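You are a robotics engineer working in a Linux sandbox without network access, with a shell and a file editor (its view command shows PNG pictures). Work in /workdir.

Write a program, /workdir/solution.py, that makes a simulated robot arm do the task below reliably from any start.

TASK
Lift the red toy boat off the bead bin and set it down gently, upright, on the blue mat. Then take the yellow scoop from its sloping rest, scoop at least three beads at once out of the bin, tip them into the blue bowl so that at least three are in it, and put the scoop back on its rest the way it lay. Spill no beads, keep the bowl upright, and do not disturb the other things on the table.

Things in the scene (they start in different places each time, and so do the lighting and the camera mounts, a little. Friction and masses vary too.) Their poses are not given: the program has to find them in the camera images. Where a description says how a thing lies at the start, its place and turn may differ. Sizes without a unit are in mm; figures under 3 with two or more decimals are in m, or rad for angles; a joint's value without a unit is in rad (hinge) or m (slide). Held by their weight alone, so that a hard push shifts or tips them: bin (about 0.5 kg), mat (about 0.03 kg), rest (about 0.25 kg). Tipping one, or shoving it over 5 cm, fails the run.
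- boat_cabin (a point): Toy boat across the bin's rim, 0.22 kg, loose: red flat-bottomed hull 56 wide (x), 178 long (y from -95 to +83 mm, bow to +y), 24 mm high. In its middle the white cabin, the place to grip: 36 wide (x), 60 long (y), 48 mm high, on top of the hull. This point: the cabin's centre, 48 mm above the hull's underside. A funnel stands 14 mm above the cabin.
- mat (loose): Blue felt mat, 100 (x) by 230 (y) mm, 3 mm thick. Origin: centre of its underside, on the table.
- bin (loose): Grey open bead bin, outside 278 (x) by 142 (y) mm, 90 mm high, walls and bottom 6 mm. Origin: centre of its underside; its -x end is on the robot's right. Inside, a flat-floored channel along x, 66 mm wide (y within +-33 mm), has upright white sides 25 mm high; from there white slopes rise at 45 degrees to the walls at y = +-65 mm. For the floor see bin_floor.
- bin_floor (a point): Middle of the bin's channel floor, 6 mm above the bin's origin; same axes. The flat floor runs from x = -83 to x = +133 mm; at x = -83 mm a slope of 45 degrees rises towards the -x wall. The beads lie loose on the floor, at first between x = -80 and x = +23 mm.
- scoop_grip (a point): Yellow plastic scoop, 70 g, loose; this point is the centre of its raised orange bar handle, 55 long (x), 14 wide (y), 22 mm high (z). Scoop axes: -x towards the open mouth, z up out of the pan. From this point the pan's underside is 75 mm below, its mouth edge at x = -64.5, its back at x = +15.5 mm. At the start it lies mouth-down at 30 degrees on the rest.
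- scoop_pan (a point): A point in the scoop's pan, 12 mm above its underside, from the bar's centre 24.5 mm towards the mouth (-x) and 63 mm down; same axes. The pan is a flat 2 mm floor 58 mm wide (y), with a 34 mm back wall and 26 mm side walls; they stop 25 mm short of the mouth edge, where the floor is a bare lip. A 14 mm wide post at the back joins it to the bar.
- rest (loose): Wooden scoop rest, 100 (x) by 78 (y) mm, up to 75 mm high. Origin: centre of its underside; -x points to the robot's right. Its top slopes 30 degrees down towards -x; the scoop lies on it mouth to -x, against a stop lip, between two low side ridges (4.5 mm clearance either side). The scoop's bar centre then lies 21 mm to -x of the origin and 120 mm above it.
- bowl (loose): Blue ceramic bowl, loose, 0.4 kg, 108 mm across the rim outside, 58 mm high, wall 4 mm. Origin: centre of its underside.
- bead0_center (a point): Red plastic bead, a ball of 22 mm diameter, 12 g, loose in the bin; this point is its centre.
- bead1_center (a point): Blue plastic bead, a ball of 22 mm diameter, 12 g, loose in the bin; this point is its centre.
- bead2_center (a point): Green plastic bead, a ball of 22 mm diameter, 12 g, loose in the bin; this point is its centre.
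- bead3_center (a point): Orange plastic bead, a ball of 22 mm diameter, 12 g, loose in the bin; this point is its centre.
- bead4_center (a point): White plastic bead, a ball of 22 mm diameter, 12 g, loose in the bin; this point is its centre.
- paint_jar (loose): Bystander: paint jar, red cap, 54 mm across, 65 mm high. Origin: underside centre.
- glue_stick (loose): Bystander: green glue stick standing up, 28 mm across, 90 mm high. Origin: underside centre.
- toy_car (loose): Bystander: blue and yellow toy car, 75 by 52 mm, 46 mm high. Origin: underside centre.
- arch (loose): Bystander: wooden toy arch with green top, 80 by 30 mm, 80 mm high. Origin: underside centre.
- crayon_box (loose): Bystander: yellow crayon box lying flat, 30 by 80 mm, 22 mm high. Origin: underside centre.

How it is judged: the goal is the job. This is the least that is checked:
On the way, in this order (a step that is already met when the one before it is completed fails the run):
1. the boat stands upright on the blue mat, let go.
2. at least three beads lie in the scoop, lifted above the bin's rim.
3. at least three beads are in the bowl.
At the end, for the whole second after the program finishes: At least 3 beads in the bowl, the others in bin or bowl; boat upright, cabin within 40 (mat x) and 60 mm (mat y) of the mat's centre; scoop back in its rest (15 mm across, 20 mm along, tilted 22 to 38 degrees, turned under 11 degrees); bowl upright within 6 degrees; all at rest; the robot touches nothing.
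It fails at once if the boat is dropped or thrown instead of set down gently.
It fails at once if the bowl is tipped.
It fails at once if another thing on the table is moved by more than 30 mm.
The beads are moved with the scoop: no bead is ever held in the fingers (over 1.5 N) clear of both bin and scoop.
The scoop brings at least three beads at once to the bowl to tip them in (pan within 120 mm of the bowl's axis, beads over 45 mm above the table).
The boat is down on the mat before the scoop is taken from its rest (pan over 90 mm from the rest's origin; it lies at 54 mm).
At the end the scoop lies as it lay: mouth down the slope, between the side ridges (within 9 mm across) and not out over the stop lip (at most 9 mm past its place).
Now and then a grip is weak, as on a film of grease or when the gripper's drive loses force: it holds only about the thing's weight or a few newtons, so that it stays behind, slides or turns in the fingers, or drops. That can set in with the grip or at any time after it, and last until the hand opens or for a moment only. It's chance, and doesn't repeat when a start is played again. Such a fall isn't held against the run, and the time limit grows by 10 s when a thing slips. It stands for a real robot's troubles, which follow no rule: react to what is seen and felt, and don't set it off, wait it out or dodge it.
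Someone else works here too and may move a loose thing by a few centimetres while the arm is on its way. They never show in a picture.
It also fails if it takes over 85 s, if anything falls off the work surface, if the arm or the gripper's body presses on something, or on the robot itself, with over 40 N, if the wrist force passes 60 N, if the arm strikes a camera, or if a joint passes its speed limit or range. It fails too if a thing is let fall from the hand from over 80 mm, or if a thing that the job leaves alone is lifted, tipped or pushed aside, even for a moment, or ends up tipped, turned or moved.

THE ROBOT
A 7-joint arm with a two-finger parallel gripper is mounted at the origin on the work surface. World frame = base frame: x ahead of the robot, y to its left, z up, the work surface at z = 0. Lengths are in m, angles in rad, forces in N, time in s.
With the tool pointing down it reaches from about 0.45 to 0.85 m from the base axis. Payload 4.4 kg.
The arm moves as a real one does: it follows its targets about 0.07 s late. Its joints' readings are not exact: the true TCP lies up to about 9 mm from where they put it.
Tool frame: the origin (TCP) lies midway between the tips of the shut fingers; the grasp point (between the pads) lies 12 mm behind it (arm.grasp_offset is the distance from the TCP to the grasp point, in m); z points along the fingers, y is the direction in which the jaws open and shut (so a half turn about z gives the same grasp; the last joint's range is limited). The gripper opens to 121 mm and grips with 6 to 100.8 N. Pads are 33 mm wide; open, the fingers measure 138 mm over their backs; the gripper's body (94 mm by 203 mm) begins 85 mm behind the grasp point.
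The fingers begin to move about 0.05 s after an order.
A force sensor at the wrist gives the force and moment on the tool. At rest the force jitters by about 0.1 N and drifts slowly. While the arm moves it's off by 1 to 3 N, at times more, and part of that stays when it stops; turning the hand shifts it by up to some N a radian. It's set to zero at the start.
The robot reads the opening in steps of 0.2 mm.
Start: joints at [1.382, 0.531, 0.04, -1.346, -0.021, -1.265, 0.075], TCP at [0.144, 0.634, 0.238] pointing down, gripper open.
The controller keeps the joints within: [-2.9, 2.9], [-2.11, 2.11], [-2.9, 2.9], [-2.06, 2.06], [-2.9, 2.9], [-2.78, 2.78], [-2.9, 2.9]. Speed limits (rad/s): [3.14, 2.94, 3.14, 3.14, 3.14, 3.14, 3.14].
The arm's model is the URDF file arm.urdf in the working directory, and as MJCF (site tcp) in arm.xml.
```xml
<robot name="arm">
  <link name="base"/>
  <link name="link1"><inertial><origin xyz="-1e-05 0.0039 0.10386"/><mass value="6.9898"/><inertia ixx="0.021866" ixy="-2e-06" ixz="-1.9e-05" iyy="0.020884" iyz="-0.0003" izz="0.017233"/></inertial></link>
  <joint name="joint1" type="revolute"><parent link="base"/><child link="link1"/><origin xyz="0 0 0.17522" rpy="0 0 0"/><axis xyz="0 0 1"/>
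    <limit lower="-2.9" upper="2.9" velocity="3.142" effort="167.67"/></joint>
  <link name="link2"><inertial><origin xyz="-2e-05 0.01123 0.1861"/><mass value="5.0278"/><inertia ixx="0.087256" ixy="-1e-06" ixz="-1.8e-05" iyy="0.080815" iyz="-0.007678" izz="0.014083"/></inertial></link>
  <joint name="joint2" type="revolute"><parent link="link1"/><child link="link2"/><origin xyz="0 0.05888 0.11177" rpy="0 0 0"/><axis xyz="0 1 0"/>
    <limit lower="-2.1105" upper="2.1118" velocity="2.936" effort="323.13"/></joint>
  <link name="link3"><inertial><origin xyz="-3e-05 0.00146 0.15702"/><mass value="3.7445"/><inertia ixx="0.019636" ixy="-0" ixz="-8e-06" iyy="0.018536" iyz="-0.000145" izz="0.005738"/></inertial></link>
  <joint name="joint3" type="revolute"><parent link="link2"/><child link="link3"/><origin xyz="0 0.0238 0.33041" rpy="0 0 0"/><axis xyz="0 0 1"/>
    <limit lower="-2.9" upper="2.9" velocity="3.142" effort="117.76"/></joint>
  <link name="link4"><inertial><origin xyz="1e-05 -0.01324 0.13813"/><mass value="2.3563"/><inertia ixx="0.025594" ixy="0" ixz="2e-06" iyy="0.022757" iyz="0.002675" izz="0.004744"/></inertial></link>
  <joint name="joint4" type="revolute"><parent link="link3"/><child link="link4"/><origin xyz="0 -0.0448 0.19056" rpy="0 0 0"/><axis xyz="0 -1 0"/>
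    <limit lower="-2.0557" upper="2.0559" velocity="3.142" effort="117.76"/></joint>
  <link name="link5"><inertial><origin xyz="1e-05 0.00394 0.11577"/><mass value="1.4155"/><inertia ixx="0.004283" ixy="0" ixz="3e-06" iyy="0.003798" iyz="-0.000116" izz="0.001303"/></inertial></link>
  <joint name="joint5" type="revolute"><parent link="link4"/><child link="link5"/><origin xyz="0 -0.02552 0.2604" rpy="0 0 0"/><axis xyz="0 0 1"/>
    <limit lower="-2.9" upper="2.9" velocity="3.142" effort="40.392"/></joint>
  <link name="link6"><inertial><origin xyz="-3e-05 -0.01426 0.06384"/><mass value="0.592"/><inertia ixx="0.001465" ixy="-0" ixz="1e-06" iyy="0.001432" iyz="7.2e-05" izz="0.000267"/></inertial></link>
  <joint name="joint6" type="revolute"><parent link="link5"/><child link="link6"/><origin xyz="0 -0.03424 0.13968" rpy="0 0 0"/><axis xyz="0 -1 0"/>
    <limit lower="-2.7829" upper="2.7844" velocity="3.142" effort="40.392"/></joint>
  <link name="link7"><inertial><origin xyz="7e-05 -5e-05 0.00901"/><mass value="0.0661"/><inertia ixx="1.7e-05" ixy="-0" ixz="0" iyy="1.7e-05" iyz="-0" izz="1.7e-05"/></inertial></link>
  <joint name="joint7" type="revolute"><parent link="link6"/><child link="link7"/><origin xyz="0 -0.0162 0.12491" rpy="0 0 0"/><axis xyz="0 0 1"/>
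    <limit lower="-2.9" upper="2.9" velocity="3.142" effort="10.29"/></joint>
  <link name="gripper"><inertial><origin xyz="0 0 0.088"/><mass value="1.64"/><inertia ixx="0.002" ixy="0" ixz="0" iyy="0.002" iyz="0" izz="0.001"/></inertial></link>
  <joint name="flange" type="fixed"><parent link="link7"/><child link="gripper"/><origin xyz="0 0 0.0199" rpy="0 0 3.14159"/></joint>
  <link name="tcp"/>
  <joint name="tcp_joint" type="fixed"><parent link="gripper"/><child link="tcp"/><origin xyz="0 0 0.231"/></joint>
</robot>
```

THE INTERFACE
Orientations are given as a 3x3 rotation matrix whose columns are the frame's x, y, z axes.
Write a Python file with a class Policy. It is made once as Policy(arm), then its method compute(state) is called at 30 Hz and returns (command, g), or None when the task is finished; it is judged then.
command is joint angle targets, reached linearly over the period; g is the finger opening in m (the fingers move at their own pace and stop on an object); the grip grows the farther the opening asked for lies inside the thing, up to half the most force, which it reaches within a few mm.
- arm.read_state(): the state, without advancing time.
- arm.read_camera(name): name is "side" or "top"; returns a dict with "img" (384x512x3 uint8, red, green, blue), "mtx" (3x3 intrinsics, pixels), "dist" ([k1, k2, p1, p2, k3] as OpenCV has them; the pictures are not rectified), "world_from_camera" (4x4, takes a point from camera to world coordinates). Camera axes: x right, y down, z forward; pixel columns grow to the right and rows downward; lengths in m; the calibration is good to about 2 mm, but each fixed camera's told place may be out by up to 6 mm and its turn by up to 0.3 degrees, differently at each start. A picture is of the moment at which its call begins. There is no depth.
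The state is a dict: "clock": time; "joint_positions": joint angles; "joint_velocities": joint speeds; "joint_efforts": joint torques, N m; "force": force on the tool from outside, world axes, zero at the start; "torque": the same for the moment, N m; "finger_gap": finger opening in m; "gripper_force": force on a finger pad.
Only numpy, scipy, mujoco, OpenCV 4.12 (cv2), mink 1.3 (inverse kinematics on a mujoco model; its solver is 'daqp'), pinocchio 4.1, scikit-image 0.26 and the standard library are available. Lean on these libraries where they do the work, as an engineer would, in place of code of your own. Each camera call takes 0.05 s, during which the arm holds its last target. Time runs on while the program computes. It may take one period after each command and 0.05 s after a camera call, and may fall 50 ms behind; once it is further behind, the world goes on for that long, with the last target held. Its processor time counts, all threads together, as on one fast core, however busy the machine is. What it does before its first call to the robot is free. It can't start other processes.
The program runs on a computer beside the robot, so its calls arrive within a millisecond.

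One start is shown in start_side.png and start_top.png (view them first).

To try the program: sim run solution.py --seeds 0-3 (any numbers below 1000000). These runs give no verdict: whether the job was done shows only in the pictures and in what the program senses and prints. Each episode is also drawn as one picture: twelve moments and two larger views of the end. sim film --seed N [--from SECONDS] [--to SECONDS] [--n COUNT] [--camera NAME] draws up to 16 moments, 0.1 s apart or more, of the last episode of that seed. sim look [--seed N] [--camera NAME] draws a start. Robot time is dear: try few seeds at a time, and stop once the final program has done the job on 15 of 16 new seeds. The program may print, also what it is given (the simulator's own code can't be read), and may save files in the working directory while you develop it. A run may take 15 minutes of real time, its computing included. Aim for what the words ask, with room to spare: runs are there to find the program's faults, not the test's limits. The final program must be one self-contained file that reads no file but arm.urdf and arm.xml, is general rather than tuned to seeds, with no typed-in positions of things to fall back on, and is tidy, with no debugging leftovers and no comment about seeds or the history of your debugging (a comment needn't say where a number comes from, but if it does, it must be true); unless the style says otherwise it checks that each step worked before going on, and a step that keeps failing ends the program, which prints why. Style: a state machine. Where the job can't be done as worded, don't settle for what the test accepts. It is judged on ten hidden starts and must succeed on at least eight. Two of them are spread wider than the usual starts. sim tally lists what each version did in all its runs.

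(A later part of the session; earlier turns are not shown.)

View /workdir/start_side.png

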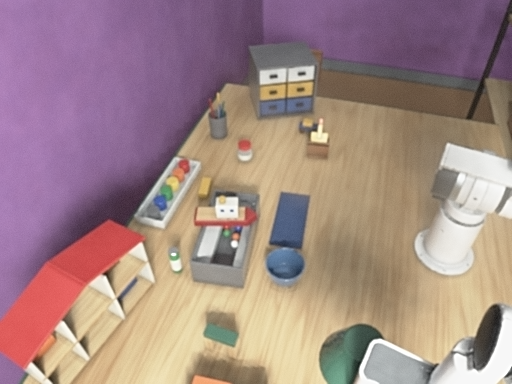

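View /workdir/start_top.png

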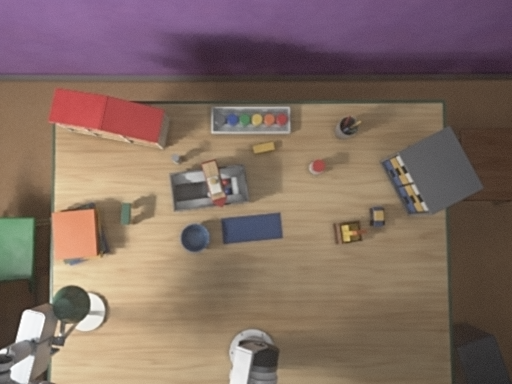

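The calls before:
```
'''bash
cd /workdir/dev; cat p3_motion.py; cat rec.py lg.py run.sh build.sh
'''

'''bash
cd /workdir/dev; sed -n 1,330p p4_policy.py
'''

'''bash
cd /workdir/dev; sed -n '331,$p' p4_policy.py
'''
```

```text


# ------------------------------------------------------------------ motion

Pace = namedtuple("Pace", "speed acceleration turn_rate")
BRISK = Pace(0.8, 2.2, 2.0)
STEADY = Pace(0.45, 1.1, 1.2)
CAREFUL = Pace(0.15, 0.6, 0.8)


class Motion:
    """Joint targets that take the hand along smooth paths."""

    MAX_STEP = 2.3 * PERIOD   # rad a period, well under every joint's speed limit
    BLEND = 0.4               # a leg starts this far before the end of the one before

    def __init__(self, scene):
        self.scene, self.command = scene, None
        model = mujoco.MjModel.from_xml_path("arm.xml")
        model.joint("joint4").range[1] = -0.3   # the elbow stays bent, and on one side
        self.configuration = mink.Configuration(model)
        self.limits = [mink.ConfigurationLimit(model, min_distance_from_limits=0.03)]
        self.reach = mink.FrameTask("tcp", "site", 1.0, 0.5, lm_damping=0.01)
        self.elbow = mink.PostureTask(model, cost=[0, 0, 0.01, 0, 0, 0, 0], gain=0.02)
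        self.elbow.set_target(np.zeros(model.nq))

    def hand_at(self, joints):
        self.configuration.update(joints + self.scene.joint_offsets)
        tcp = self.configuration.get_transform_frame_to_world("tcp", "site")
        return tcp.as_matrix() @ self.scene.tcp_from_hand

    @property
    def hand(self):
        """The pose that the hand was last sent to."""
        return self.hand_at(self.command)

    def solve(self, hand, joints, iterations=2):
        self.configuration.update(joints + self.scene.joint_offsets)
        self.reach.set_target(mink.SE3.from_matrix(hand @ inv(self.scene.tcp_from_hand)))
        for _ in range(iterations):
            step = mink.solve_ik(self.configuration, [self.reach, self.elbow], 1.0, "daqp",
                                 damping=1e-6, limits=self.limits)
            self.configuration.integrate_inplace(step, 1.0)
        return self.configuration.q - self.scene.joint_offsets

    def reachable(self, *hands):
        """Whether the arm can go from where it is to each of these poses in turn."""
        joints = self.command
        for hand in hands:
            here, there = self.waypoints([self.hand_at(joints), hand], arc=True)
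            for point in np.linspace(here, there, 7)[1:]:
                target = self.pose_of(point, arc=True)
                joints = self.solve(target, joints, iterations=4)
                distance, angle = difference(target, self.hand_at(joints))
                if distance > 0.5 * MM or angle > 0.3 * DEG:
                    return False
        return True

    def aim(self, hand):
        """Send the hand to a pose close by. Yields once, or more if it is too far."""
        goal = self.solve(hand, self.command)
        count = max(1, int(np.ceil(np.abs(goal - self.command).max() / self.MAX_STEP)))
        for self.command in np.linspace(self.command, goal, count + 1)[1:]:
            yield

    @staticmethod
    def waypoints(poses, arc, tool_yaw=0.0):
        """Poses as coordinates; with arc, as radius and bearing about the base. The
        yaw is taken on the branch that the last joint can turn to."""
        points = np.array([coordinates(T) for T in poses])
        bearings = np.arctan2(points[:, 1], points[:, 0])
        points[:, 3] = bearings + tool_yaw + wrap(points[:, 3] - bearings - tool_yaw)
        if arc:
            points[:, 0], points[:, 1] = np.hypot(points[:, 0], points[:, 1]), bearings
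        return points

    @staticmethod
    def pose_of(point, arc):
        if arc:
            return pose(point[0] * np.cos(point[1]), point[0] * np.sin(point[1]), *point[2:])
        return pose(*point)

    def follow(self, *poses, pace=STEADY, tool=np.eye(4), arc=False):
        """Take a frame fixed in the hand through the poses, rounding the corners."""
        poses = [self.hand @ tool, *poses]
        points = self.waypoints(poses, arc, coordinates(tool)[3])
        legs = np.diff(points, axis=0)
        lengths = norm(np.diff([T[:3, 3] for T in poses], axis=0), axis=1)
        turns = norm(legs[:, 3:], axis=1)
        # Minimum-jerk legs: peak speed is 1.875 d/t, peak acceleration 5.77 d/t^2.
        times = np.max([1.875 * lengths / pace.speed, np.sqrt(5.77 * lengths / pace.acceleration),
                        1.875 * turns / pace.turn_rate, np.sqrt(2 * turns / pace.turn_rate)], axis=0)
        times = np.maximum(times, 0.15)
        starts = np.r_[0, np.cumsum(times[:-1] - self.BLEND * np.minimum(times[:-1], times[1:]))]
        hand_from_tool = inv(tool)
        for t in np.arange(PERIOD, starts[-1] + times[-1] + PERIOD, PERIOD):
            u = np.clip((t - starts) / times, 0, 1)
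            point = points[0] + (u ** 3 * (10 - 15 * u + 6 * u * u)) @ legs
            yield from self.aim(self.pose_of(point, arc) @ hand_from_tool)
# development wrapper: runs solution.py and records what it sensed
import sys, pickle, time, importlib.util, numpy as np
spec=importlib.util.spec_from_file_location('sol','/workdir/solution.py'); sol=importlib.util.module_from_spec(spec); sys.modules['sol']=sol; spec.loader.exec_module(sol)
class Arm:
    def __init__(s,arm,f): s.a=arm; s.f=f; s.grasp_offset=arm.grasp_offset
    def read_state(s):
        st=s.a.read_state(); s.put(('state',st)); return st
    def read_camera(s,n):
        c=s.a.read_camera(n); sc=s.p.scene; s.put(('cam',n,c,(sc.mean.copy(),sc.cov.copy(),set(sc.known),set(sc.held)))); return c
    def put(s,x): pickle.dump(x,s.f); s.f.flush()
class Base(sol.Policy):
    def __init__(s,arm):
        fn='/workdir/dev/logs/%d.pkl'%(time.time_ns()//1000%10**11); print('LOG',fn)
        a=Arm(arm,open(fn,'wb')); a.p=s; super().__init__(a)
    def compute(s,st):
        r=super().compute(st); s.arm.put(('tick',st,r)); return r
class Policy(Base): pass
import os; os.environ['OMP_NUM_THREADS']='1'; os.environ['OPENBLAS_NUM_THREADS']='1'
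import sys,pickle,numpy as np,cv2,time
os.chdir('/workdir'); sys.path.insert(0,'/workdir')
import solution as sol; from solution import *; from vis import *
np.set_printoptions(precision=2,suppress=True,linewidth=220)
U=np.array([1e3,1e3,1e3,1/DEG,1/DEG,1/DEG])
def load(tag):
    f=open(f'dev/logs/{tag}.pkl','rb'); ticks=[];looks=[];cur={}
    while True:
        try: x=pickle.load(f)
        except Exception: break
        if x[0]=='tick': ticks.append(x[1:])
        elif x[0]=='cam': cur[x[1]]=x[2]; cur['est']=x[3]
        elif 'side' in cur: cur['state']=x[1]; looks.append(cur); cur={}
    return ticks,looks
def restore(s,l):
    m,c,k,h=l['est']; s.mean,s.cov,s.known,s.held=m.copy(),c.copy(),set(k),set(h); s.observe([l[n] for n in CAMERAS],l['state'])
def mosaic(ims,n,fn='dev/a.png'):
    ims=ims+[np.zeros_like(ims[0])]*(-len(ims)%n); cv2.imwrite(fn,np.vstack([np.hstack(ims[i:i+n]) for i in range(0,len(ims),n)]))
def trace(ticks,a,b,step=1):
    for st,r in ticks[::step]:
        if a<=st['clock']<=b: print('%.2f'%st['clock'],st['force'],st['torque'].round(3).tolist(),'gap %.1f gf %.1f'%(st['finger_gap']*1e3,st['gripper_force']))
# usage: run.sh file seeds tag
cd /workdir; sim run $1 --seeds $2 > dev/out_$3.txt 2>&1
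awk '/^seed [0-9]+:/{s=$2; sub(":","",s)} /LOG /{print "mv " $2 " /workdir/dev/logs/'$3'_" s ".pkl"}' dev/out_$3.txt | sh
grep -v LOG dev/out_$3.txt
cd /workdir/dev; cat p1_head.py p2_scene.py p3_motion.py p4_policy.py > ../solution.py
```

```text


# ----------------------------------------------------------------- the job

UP = np.array([0.0, 0.0, 1.0])
LIP = pose(-64.5 * MM, 0, -75 * MM)   # the middle of the mouth's lower edge, in the scoop

# hand: the hand's pose in the thing's frame. width: what the fingers close on.
Grip = namedtuple("Grip", "hand width opening")
GRIPS = {
    "boat": Grip(pose(z=45 * MM, yaw=-np.pi / 2), 36 * MM, 90 * MM),
    # Above the loaded scoop's centre of mass, and leaning so that the hand
    # tilts about as far one way as the other during the job.
    "scoop": Grip(pose(x=-13 * MM, z=-2 * MM, pitch=15 * DEG), 14 * MM, 56 * MM),
}

# The two ends of the bin's channel that beads can be scooped against: the turn that
# points the mouth at it, its distance from the middle, and its run for each unit of rise.
End = namedtuple("End", "turn distance run")
SLOPED_END, UPRIGHT_END = End(0.0, 83 * MM, 1.0), End(np.pi, 133 * MM, 0.0)

# Tilts of the scoop; positive is mouth down.
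ENTRY_TILT, SWEEP_TILT, CARRY_TILT, SHOW_TILT, POUR_TILT = np.array([35, 10, -14, -28, 30]) * DEG
TRAVEL_HEIGHT = 0.115   # for the lowest point of a load: above bin, boat and bystanders
BEADS_WANTED = 3


class Setback(Exception):
    """A step did not work. The job goes on with the given state, or else repeats the step."""

    def __init__(self, reason, resume=None):
        super().__init__(reason)
        self.resume = resume


class Policy:
    MAX_SETBACKS = 3   # for each state
    KNOCK = 10.0       # N at the wrist
    FIRM = 20.0        # N on a pad

    def __init__(self, arm):
        self.arm = arm
        self.scene = Scene(arm.grasp_offset)
        self.motion = Motion(self.scene)
        self.state, self.forces = None, deque(maxlen=4)
        self.opening = GRIPS["boat"].opening
        self.holding = None       # the name of the thing in the fingers
        self.gripped_as = None    # its pose in the hand when it was gripped
        self.scoop_at_rest = True
        self.loaded = False       # whether there may be beads in the scoop
        self.delivered = False    # whether the beads are done with
        self.bin_beads = None     # bead centres in the bin's frame, if they are known
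        self.end = SLOPED_END     # the end of the channel that the scoop faces
        self.overview = None      # a top picture with the bowl's surroundings in view
        self.steps = self.run()

    def compute(self, state):
        self.state = state
        self.forces.append(state["force"])
        if self.motion.command is None:
            self.motion.command = np.array(state["joint_positions"])
        try:
            if self.holding and state["finger_gap"] < GRIPS[self.holding].width / 2:
                lost, self.holding = self.holding, None
                self.scene.forget(lost)
                self.steps.throw(Setback(f"the {lost} slipped out of the fingers",
                                         self.find_boat if lost == "boat" else self.find_scoop))
            else:
                next(self.steps)
        except StopIteration:
            return None
        return self.motion.command, self.opening

    def run(self):
        state, setbacks = self.survey, Counter()
        while state:
            print(round(self.state["clock"], 2), state.__name__)  #DBG
            try:
                state = yield from state()
            except Setback as setback:
                setbacks[state] += 1
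                print(f"{self.state['clock']:.1f} s, {state.__name__}: {setback}")
                if setbacks[state] > self.MAX_SETBACKS:
                    print(f"Giving up: {state.__name__} keeps failing.")
                    return
                state = setback.resume or state

    # ---- moving and gripping

    def wait(self, seconds):
        for _ in range(round(seconds / PERIOD)):
            yield

    def move(self, *poses, **options):
        """Follow a path; on a knock, go back a little along it and give the step up."""
        limit, trail = norm(self.state["force"]) + self.KNOCK, deque([self.motion.hand], maxlen=8)
        for _ in self.motion.follow(*poses, **options):
            yield
            if norm(self.state["force"]) > limit:
                yield from self.motion.aim(trail[max(-3, -len(trail))])
                yield from self.motion.follow(trail[0], shifted(trail[0], z=0.04), pace=CAREFUL)
                raise Setback("knocked against something")
            trail.append(self.motion.hand)

    def travel(self, goal, height, tool=np.eye(4), pace=BRISK):
        """Go up, across and down to the goal, keeping the tool at the height on the way."""
        here = self.motion.hand @ tool
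        poses = [goal]
        if norm(goal[:2, 3] - here[:2, 3]) > 0.015 or difference(here, goal)[1] > 10 * DEG:
            poses = [shifted(T, z=height - T[2, 3]) for T in (here, goal) if T[2, 3] < height - 5 * MM] + poses
        yield from self.move(*poses, tool=tool, pace=pace, arc=True)

    def touch(self, direction, distance, speed, felt, back_off=0.0):
        """Creep along until felt(change of force) is true. Returns whether it came true."""
        yield from self.wait(0.23)
        start, unloaded = self.motion.hand, np.mean(self.forces, axis=0)
        for gone in np.arange(0, distance, speed * PERIOD):
            yield from self.motion.aim(shifted(start, *direction * gone))
            change = self.state["force"] - unloaded
            if felt(change):
                print('  touch', round(self.state['clock'], 2), round(gone * 1e3, 1), change.round(1))  #DBG
                yield from self.motion.aim(shifted(start, *direction * (gone - back_off)))
                return True
        return False

    def lower(self, distance, speed, force, back_off):
        return (yield from self.touch(-UP, distance, speed,
                                      lambda change: change[2] > force or norm(change) > 3 * force, back_off))

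    def grip_for(self, name):
        """The hand's pose in a thing's frame; half a turn on if the last joint needs that."""
        x, y, _, yaw, _, _ = coordinates(self.scene[name] @ GRIPS[name].hand)
        too_far = abs(wrap(yaw - np.arctan2(y, x))) > 158 * DEG
        return GRIPS[name].hand @ pose(yaw=np.pi * too_far)

    def grasp_pose(self, name, above=0.0):
        return self.scene[name] @ self.grip_for(name) @ pose(z=above)

    def pick_up(self, name, look, resume):
        """Go to a thing, grip it, lift it a little and check that it came along."""
        self.opening = GRIPS[name].opening
        if difference(self.motion.hand, self.grasp_pose(name, 0.065))[0] > 0.02:
            yield from self.travel(self.grasp_pose(name, 0.065), 0.2)
        yield from look()
        yield from self.move(self.grasp_pose(name, 0.055), self.grasp_pose(name))
        if (yield from look()):
            yield from self.move(self.motion.hand @ pose(z=0.065))
            raise Setback(f"the {name} has been moved")
        if difference(self.motion.hand, self.grasp_pose(name))[0] > 1.5 * MM:
            yield from self.move(self.grasp_pose(name), pace=CAREFUL)
        lay, grip = self.scene[name], self.grip_for(name)
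        x, _, z = (inv(self.motion.hand) @ lay @ grip)[:3, 3]
        self.opening = 0.0
        for _ in self.wait(1.0):
            yield
            if self.state["gripper_force"] > self.FIRM:
                break
        yield from self.wait(0.15)
        print('  gripped', self.state['finger_gap'], self.state['gripper_force'], self.state['force'].round(1))  #DBG
        if abs(self.state["finger_gap"] - GRIPS[name].width) > 4 * MM or self.state["gripper_force"] < self.FIRM:
            yield from self.release(name)
            raise Setback(f"the fingers did not close firmly on the {name}")
        # The jaws centre and square the thing; along the pads it stays as it was seen.
        self.holding, self.gripped_as = name, pose(x, 0, z) @ inv(grip)
        self.scene.place(name, self.gripped_as, Scene.GRIPPED, held=True)
        yield from self.move(shifted(self.motion.hand, z=0.025), pace=CAREFUL)
        yield from self.look()
        if self.slipped():
            yield from self.put_down(name, lay @ pose(x=3 * MM * (name == "scoop")))
            raise Setback(f"the {name} slid in the fingers", resume)

    def put_down(self, name, spot):
        """Lower the held thing on to a spot by touch, and let go."""
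        in_hand = self.scene.relative(name)
        height = np.clip((self.motion.hand @ in_hand)[2, 3] - spot[2, 3], 3 * MM, 8 * MM)
        yield from self.move(shifted(spot, z=height), tool=in_hand, pace=CAREFUL)
        touched = yield from self.lower(height + 8 * MM, 6 * MM, 1.1, back_off=0.5 * MM)
        print('  down', name, touched, ((self.motion.hand @ in_hand)[2, 3] - spot[2, 3]) * 1e3)  #DBG
        self.scene.place(name, spot)
        yield from self.release(name)

    def release(self, name):
        self.holding, self.opening = None, GRIPS[name].width + 30 * MM
        for _ in self.wait(1.0):
            yield
            if self.state["finger_gap"] > self.opening - 8 * MM:
                break
        yield from self.move(self.motion.hand @ pose(z=0.065), pace=BRISK)

    def stand_aside(self, height=0.26):
        """Swing the hand away so that both cameras see the place it has left, and look."""
        x, y, _, yaw, _, _ = coordinates(self.motion.hand)
        bearing = np.arctan2(y, x)
        swing = -35 * DEG if bearing > -20 * DEG else 50 * DEG
        goal = pose(yaw=bearing + swing) @ pose(0.52, 0, height, yaw - bearing)
        yield from self.travel(goal, height)
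        yield from self.look()

    # ---- looking

    def take_pictures(self):
        self.scene.observe([self.arm.read_camera(name) for name in CAMERAS], self.arm.read_state())

    def look(self, *names):
        """Hold still, refine the calibration on the hand, and find the named things and
        the held one again. Returns whether any of the named ones has been moved."""
        scene = self.scene
        yield from self.wait(0.13)
        self.take_pictures()
        q = scene.fit(["housing"], (6, 0))
        moved = [name for name in names if scene.relocate(name)]
        if self.holding:
            scene.relocate_held(self.holding)
            names += (self.holding,)
        self.matched = scene.fit(names)
        print('  look', round(self.state['clock'], 1), round(q['housing'], 2), {k: (round(float(v), 2), (coordinates(scene.relative(k)) * [1e3, 1e3, 1e3, 57.3, 57.3, 57.3]).round(1).tolist()) for k, v in self.matched.items()})  #DBG
        yield
        return bool(moved)

    def slipped(self):
        """Whether the held thing has shifted in the fingers, or the grip has gone slack."""
        distance, angle = difference(inv(self.gripped_as), inv(self.scene.relative(self.holding)))
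        return distance > 6 * MM or angle > 5 * DEG or self.state["gripper_force"] < self.FIRM

    def count_bin_beads(self):
        """Note where the beads lie in the bin, if the top camera can see all of its floor."""
        beads, in_view = self.scene.beads("bin")
        print('  bin beads', len(beads), in_view)  #DBG
        if in_view > 0.97:
            self.bin_beads = beads

    # ---- states: the boat

    def survey(self):
        scene, top = self.scene, (0,)
        yield
        self.take_pictures()

        def require(name, guesses, radius, cameras=(0, 1)):
            if scene.discover(name, guesses, radius, cameras) < Scene.FOUND:
                raise Setback(f"cannot find the {name}")

        require("mat", [T for x, y, _ in scene.blobs("blue", 0.1, MAT_TOP, 3)
                        for T in turned(pose(x, y), 40 * DEG, 8 * DEG)], 0.04, top)
        require("bowl", [pose(x, y) for x, y, _ in scene.blobs("blue", 0.06, BOWL_RIM, 6)
                         if np.any(np.abs(apply(inv(scene["mat"]), (x, y, 0))[:2]) > (0.07, 0.135))], 0.03, top)
        require("bin", [T for x, y, _ in scene.blobs("grey", 0.2, BIN_RIM, 3)
                        for T in turned(pose(x, y, yaw=np.pi / 2), 40 * DEG, 8 * DEG)], 0.06, top)
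        scene.fit(["mat", "bowl", "bin"], (7, 2, 0))
        require("boat", [T for x in (-0.05, 0.05)
                         for T in turned(scene["bin"] @ pose(x, 0, BIN_RIM), 32 * DEG, 8 * DEG)], 0.05)
        require("scoop", [T for x, y, _ in scene.blobs("yellow", 0.06, 0.06, 4)
                          for T in turned(pose(x, y, yaw=np.pi / 2) @ SCOOP_ON_REST, 40 * DEG, 10 * DEG)], 0.03)
        scene.place("rest", scene["scoop"] @ inv(SCOOP_ON_REST))
        scene.seat_scoop()
        scene.fit(["boat", "scoop", "rest"], (2, 0, 0))
        self.overview = scene.pictures[0]
        yield
        # Draw the hand in and up before swinging round, clear of what stands near its start.
        hand = self.motion.hand
        yield from self.move(shifted(hand, *-0.28 * hand[:2, 3], 0.08), self.grasp_pose("boat", 0.08),
                             pace=BRISK, arc=True)
        return self.take_boat

    def take_boat(self):
        yield from self.pick_up("boat", lambda: self.look("boat"), self.take_boat)
        return self.place_boat

    def berth(self):
        """The boat's pose on the mat: as near its middle as the arm can reach."""
        hand_from_boat = inv(self.scene.relative("boat"))
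        for aside in np.array([0, 7, -7, 14, -14, 21, -21]) * MM:
            for turn in (0, np.pi):
                spot = self.scene["mat"] @ pose(aside, 0, MAT_TOP, turn) @ pose(y=6 * MM)
                hand = spot @ hand_from_boat
                if hand[1, 0] > 0 and self.motion.reachable(shifted(hand, z=0.1), shifted(hand, z=-5 * MM)):
                    return spot
        raise Setback("the mat is out of reach")

    def place_boat(self):
        scene, spot = self.scene, self.berth()
        way = np.linspace((self.motion.hand @ scene.relative("boat"))[:2, 3], spot[:2, 3], 10)
        near_scoop = norm(way - scene["scoop"][:2, 3], axis=1).min() < 0.15
        height = 0.165 if near_scoop else TRAVEL_HEIGHT
        yield from self.travel(shifted(spot, z=0.1), height, scene.relative("boat"), Pace(0.5, 1.5, 1.8))
        yield from self.look("mat")
        yield from self.move(shifted(self.berth(), z=0.1), shifted(self.berth(), z=0.025), tool=scene.relative("boat"))
        yield from self.look("mat")
        yield from self.put_down("boat", self.berth())
        return self.check_boat

    def boat_on_mat(self):
        x, y, z = (inv(self.scene["mat"]) @ self.scene["boat"])[:3, 3]
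        upright = self.scene["boat"][2, 2] > np.cos(6 * DEG)
        return abs(x) < 30 * MM and abs(y) < 45 * MM and z < 10 * MM and upright

    def check_boat(self):
        self.opening = GRIPS["scoop"].opening
        yield from self.travel(self.grasp_pose("scoop", 0.065), 0.2)
        yield from self.look("boat", "mat", "bin")
        if self.matched["boat"] < 0.5:
            raise Setback("the boat is not where it was set down", self.find_boat)
        if not self.boat_on_mat():
            raise Setback("the boat is not on the mat", self.take_boat)
        self.count_bin_beads()
        self.overview = self.scene.pictures[0]
        return self.take_scoop

    def find_boat(self):
        scene, (x, y) = self.scene, self.motion.hand[:2, 3]
        self.opening = GRIPS["boat"].opening
        scene.forget("boat")
        yield from self.stand_aside()
        scene.relocate("bin")
        guesses = [pose(x, y, z, yaw) for z in (MAT_TOP / 2, BIN_RIM) for yaw in np.arange(0, 360, 12) * DEG]
        if scene.recover("boat", guesses, 0.16) < Scene.FOUND or scene["boat"][2, 2] < np.cos(40 * DEG):
            print("Giving up: the boat has not landed upright, and cannot be gripped by its cabin.")
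            return None
        return self.take_boat

    # ---- states: the scoop

    def look_at_scoop(self):
        scene = self.scene
        moved = yield from self.look("scoop")
        if self.scoop_at_rest:
            if moved:
                scene.place("rest", scene["scoop"] @ inv(SCOOP_ON_REST))
            scene.seat_scoop()
            scene.fit(["scoop", "rest"])
```

```text
        return moved

    def take_scoop(self):
        yield from self.pick_up("scoop", self.look_at_scoop, self.take_scoop)
        self.scoop_at_rest = False
        if self.delivered:
            return self.return_scoop
        return self.empty_scoop if self.loaded else self.enter_bin

    def find_scoop(self):
        scene, lost_at = self.scene, self.motion.hand[:2, 3]
        self.opening, self.scoop_at_rest = GRIPS["scoop"].opening, False
        yield from self.stand_aside()
        for name in ("bin", "rest"):
            scene.relocate(name)
        guesses = [scene["rest"] @ SCOOP_ON_REST]
        for x, y, _ in scene.blobs("yellow", 0.06, 0.03, 5):
            if norm((x, y) - lost_at) < 0.25:
                guesses += [pose(x, y, z, yaw, pitch) @ inv(LIP) @ pose(x=-0.04)
                            for z, pitch in ((3 * MM, 0), (25 * MM, -25 * DEG), (25 * MM, 20 * DEG))
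                            for yaw in np.arange(0, 360, 15) * DEG]
        if scene.recover("scoop", guesses, 0.03) < Scene.FOUND or scene["scoop"][2, 2] < np.cos(50 * DEG):
            print("Giving up: the scoop has not landed on its pan, and cannot be gripped by its bar.")
            return None
        self.bin_beads = None
        return self.take_scoop

    def regrip_scoop(self):
        """Stand the scoop on the floor of the bin, where no bead can get away, and let go."""
        places = np.arange(-self.end.distance + 10 * MM, 125 * MM - self.end.distance, 4 * MM)
        beads = self.beads_along(self.end)
        x = max(places, key=lambda x: np.min(np.abs(beads - x - 42 * MM), initial=1))
        pace = STEADY if self.loaded else BRISK
        yield from self.travel(self.in_channel(x, 0.13, CARRY_TILT / 2), TRAVEL_HEIGHT + 0.02, self.lip, pace)
        yield from self.look("bin")
        yield from self.move(self.in_channel(x, 0.05, 0), tool=self.lip)
        yield from self.look("bin")
        yield from self.move(self.in_channel(x, 0.03, 5 * DEG), tool=self.lip, pace=CAREFUL)
        yield from self.lower(45 * MM, 20 * MM, 2.0, back_off=1.5 * MM)
        self.scene.place("scoop", self.in_channel(x, 0, 0) @ inv(LIP))
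        yield from self.release("scoop")
        self.bin_beads = None
        return self.find_scoop

    # ---- states: the beads

    @property
    def lip(self):
        """The scoop's lip in the hand."""
        return self.scene.relative("scoop") @ LIP

    def in_channel(self, x, z, tilt):
        """A pose for the lip: x behind the bin's middle, seen from the end faced, z above its floor."""
        return self.scene["bin"] @ pose(yaw=self.end.turn) @ pose(x, 0, BIN_FLOOR + z, pitch=-tilt)

    def lip_in_channel(self):
        x, _, z = (inv(self.in_channel(0, 0, 0)) @ self.motion.hand @ self.lip)[:3, 3]
        return x, z

    def beads_along(self, end):
        return np.array([bead[0] * np.cos(end.turn) for bead in self.bin_beads or []])

    def plan_sweep(self):
        """The end to scoop against, and where to go in: behind as many beads as can be."""
        options = []
        for end, other in ((SLOPED_END, UPRIGHT_END), (UPRIGHT_END, SLOPED_END)):
            beads = self.beads_along(end)
            for x in np.arange(other.distance - 76 * MM, 40 * MM - end.distance, -4 * MM):
                room = np.min(np.maximum(x - beads - 13 * MM, beads - x - 36 * MM), initial=10 * MM)
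                ahead = np.sum(beads < x)
                merit = room > 0, min(ahead, BEADS_WANTED), end is SLOPED_END, ahead, room, x
                options.append((merit, end, x))
        return max(options)[1:]

    def empty_scoop(self):
        """Let the scoop's beads roll back into the bin."""
        yield from self.travel(self.in_channel(-0.03, 0.13, CARRY_TILT), TRAVEL_HEIGHT + 0.02, self.lip, STEADY)
        yield from self.move(self.in_channel(-0.03, 0.045, -5 * DEG), self.in_channel(-0.03, 0.03, POUR_TILT),
                             tool=self.lip, pace=Pace(0.3, 1.1, 0.9))
        yield from self.wait(0.3)
        self.loaded, self.bin_beads = False, None
        return self.enter_bin

    def enter_bin(self):
        if self.bin_beads is None:
            yield from self.stand_aside()
            self.count_bin_beads()
        self.end, x = self.plan_sweep()
        yield from self.travel(self.in_channel(x, 0.1, ENTRY_TILT), TRAVEL_HEIGHT, self.lip)
        for z in (0.04, 0.03):
            if (yield from self.look("bin")):
                yield from self.travel(shifted(self.motion.hand @ self.lip, z=0.06), 0, self.lip)
                self.bin_beads = None
                raise Setback("the bin has been moved")
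            if self.slipped():
                raise Setback("the scoop has shifted in the fingers", self.regrip_scoop)
            yield from self.move(self.in_channel(x, z, ENTRY_TILT), tool=self.lip)
        blocked = yield from self.lower(24 * MM, 35 * MM, 2.5, back_off=4 * MM)
        if blocked or not (yield from self.lower(14 * MM, 10 * MM, 1.5, back_off=3 * MM)):
            yield from self.move(shifted(self.motion.hand, z=0.1))
            self.bin_beads = None
            raise Setback("the scoop did not come down on the bin's floor")
        print('  entry', self.end, x, self.lip_in_channel())  #DBG
        return self.sweep

    def sweep(self):
        """Push the beads against the channel's end until the lip is under them, then run
        the lip up that end to the wall, tilting the pan back so that they roll in."""
        end, (_, z) = self.end, self.lip_in_channel()
        backward, self.loaded = self.in_channel(0, 0, 0)[:3, 0], True
        try:
            yield from self.move(self.in_channel(3 * MM - end.distance, z, SWEEP_TILT), tool=self.lip, pace=CAREFUL)
            # Rubbing on the floor holds the lip back too, but pushes it up much more.
            yield from self.touch(-backward, 12 * MM, 12 * MM, lambda change: change @ (backward - 0.5 * UP) > 0.7)
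            x, _ = self.lip_in_channel()
            print('  end at', x * 1e3, z * 1e3)  #DBG
            for climb in ([(14 * MM, SWEEP_TILT), (21 * MM, -12 * DEG)], [(42 * MM, -20 * DEG)]):
                yield from self.move(*(self.in_channel(x - 1 * MM - end.run * rise, z + rise, tilt)
                                       for rise, tilt in climb), tool=self.lip, pace=Pace(0.08, 0.4, 0.7))
                yield from self.wait(0.25)
        except Setback as setback:
            raise Setback(str(setback), self.check_load) from None
        return self.check_load

    def check_load(self):
        x = 25 * MM - self.end.distance
        yield from self.move(shifted(self.motion.hand @ self.lip, *self.in_channel(0, 0, 0)[:2, 0] * 0.01, 0.03),
                             self.in_channel(x, 0.13, CARRY_TILT), tool=self.lip)
        yield from self.look("bowl")
        if self.slipped():
            raise Setback("the scoop has shifted in the fingers", self.regrip_scoop)
        yield from self.move(self.in_channel(x, 0.145, SHOW_TILT), tool=self.lip)
        yield from self.look()
        beads, in_view = self.scene.beads("scoop")
        # The pan holds two beads in a row, so one in front of the back row means three or more.
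        count = max(len(beads), BEADS_WANTED * any(bead[0] < -14 * MM for bead in beads))
        print('  load', len(beads), count, in_view)  #DBG
        if count < BEADS_WANTED <= len(self.bin_beads or []) and in_view > 0.5:
            raise Setback("too few beads in the scoop", self.empty_scoop)
        self.bin_beads = None
        return self.pour

    def over_bowl(self, yaw, z, tilt):
        """A pose for the lip a little short of the bowl's axis, z above its rim."""
        x, y = self.scene["bowl"][:2, 3]
        return pose(x, y, BOWL_RIM + z, yaw) @ pose(x=15 * MM, pitch=-tilt)

    def pouring_yaw(self):
        """The way round to pour that is within reach and has bare table under the pan."""
        scene, picture, hand_from_lip, options = self.scene, self.overview, inv(self.lip), []
        behind = box(np.arange(50, 101, 10), np.arange(-40, 41, 10), (5, 30))
        for yaw in np.arange(-30, 211, 15) * DEG:
            points = apply(self.over_bowl(yaw, 0, 0), behind)
            pixels = picture.project(points)[None]
            clutter = ramp(np.hypot(sample(picture.red, pixels), sample(picture.yellow, pixels)), 0.08, 0.18)[0]
            # Bowl and mat are blue but not in the way, nor is the boat, except for its cabin.
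            clutter *= ramp(sample(picture.cool, pixels)[0], 0.7, 0.55)
            on_mat = np.all(np.abs(apply(inv(scene["mat"]), points)[:, :2]) < (0.065, 0.13), axis=1)
            clutter[on_mat] = norm(points[on_mat, :2] - scene["boat"][:2, 3], axis=1) < 0.05
            hands = Motion.waypoints([self.motion.hand, self.over_bowl(yaw, 0, 0) @ hand_from_lip], arc=False)
            options.append((clutter.mean() + 0.025 * abs(hands[1, 3] - hands[0, 3]), yaw))
        print('  pour options', [(round(float(c), 2), round(y / DEG)) for c, y in sorted(options)[:6]])  #DBG
        for _, yaw in sorted(options):
            if self.motion.reachable(*(self.over_bowl(yaw, z, tilt) @ hand_from_lip for z, tilt in
                                       ((0.08, CARRY_TILT), (0.01, -7 * DEG), (0, POUR_TILT)))):
                return yaw
        raise Setback("the bowl is out of reach")

    def pour(self):
        yaw = self.pouring_yaw()
        print('  yaw', yaw / DEG)  #DBG
        yield from self.travel(self.over_bowl(yaw, 0.077, CARRY_TILT), TRAVEL_HEIGHT + 0.02, self.lip, STEADY)
        if (yield from self.look("bowl")):
            raise Setback("the bowl has been moved")
        yield from self.move(self.over_bowl(yaw, 17 * MM, -7 * DEG), tool=self.lip, pace=CAREFUL)
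        if (yield from self.look("bowl")):
            yield from self.move(shifted(self.motion.hand, z=0.06), pace=CAREFUL)
            raise Setback("the bowl has been moved")
        yield from self.move(self.over_bowl(yaw, 6 * MM, 7 * DEG), tool=self.lip, pace=Pace(0.1, 0.4, 0.35))
        yield from self.move(self.over_bowl(yaw, -1 * MM, POUR_TILT), tool=self.lip, pace=CAREFUL)
        yield from self.wait(0.15)
        yield from self.move(self.over_bowl(yaw, 0.03, POUR_TILT), tool=self.lip)
        yield from self.look("rest")
        if self.slipped():
            raise Setback("the scoop has shifted in the fingers", self.regrip_scoop)
        self.loaded = False
        return self.check_bowl

    def check_bowl(self):
        yield from self.travel(shifted(self.seat() @ LIP, z=0.07), TRAVEL_HEIGHT, self.lip)
        yield from self.look("bowl", "bin")
        self.count_bin_beads()
        in_bowl, in_bin = len(self.scene.beads("bowl")[0]), len(self.bin_beads or [])
        print('  bowl', in_bowl)  #DBG
        if in_bin >= BEADS_WANTED or in_bowl < BEADS_WANTED <= in_bowl + in_bin:
            raise Setback(f"only {in_bowl} beads seen in the bowl", self.enter_bin)
        if in_bowl < BEADS_WANTED:
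            print(f"Only {in_bowl} beads seen in the bowl, and too few left in the bin to make it up.")
        self.delivered = True
        return self.return_scoop

    def seat(self):
        """Where to set the scoop down: a little up the slope from the stop lip."""
        return self.scene["rest"] @ SCOOP_ON_REST @ pose(x=4 * MM)

    def return_scoop(self):
        for height in (0.07, 0.025):
            yield from self.travel(shifted(self.seat() @ LIP, z=height), TRAVEL_HEIGHT, self.lip)
            if (yield from self.look("rest")):
                raise Setback("the rest has been moved")
            if self.slipped():
                raise Setback("the scoop has shifted in the fingers", self.regrip_scoop)
        yield from self.put_down("scoop", self.seat())
        return self.final_check

    def final_check(self):
        scene = self.scene
        scene.loosen("scoop", Scene.ASKEW)
        yield from self.look("scoop")
        along, across, above, *angles = coordinates(inv(scene["rest"] @ SCOOP_ON_REST) @ scene["scoop"])
        print('  final', np.round([along * 1e3, across * 1e3, above * 1e3, *np.degrees(angles)], 1))  #DBG
        if self.matched["scoop"] < 0.5:
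            raise Setback("the scoop is not where it was set down", self.find_scoop)
        if not -7 * MM < along < 15 * MM or abs(across) > 7 * MM or np.abs(angles).max() > 6 * DEG:
            raise Setback("the scoop does not lie properly on its rest", self.find_scoop)
        return None
```

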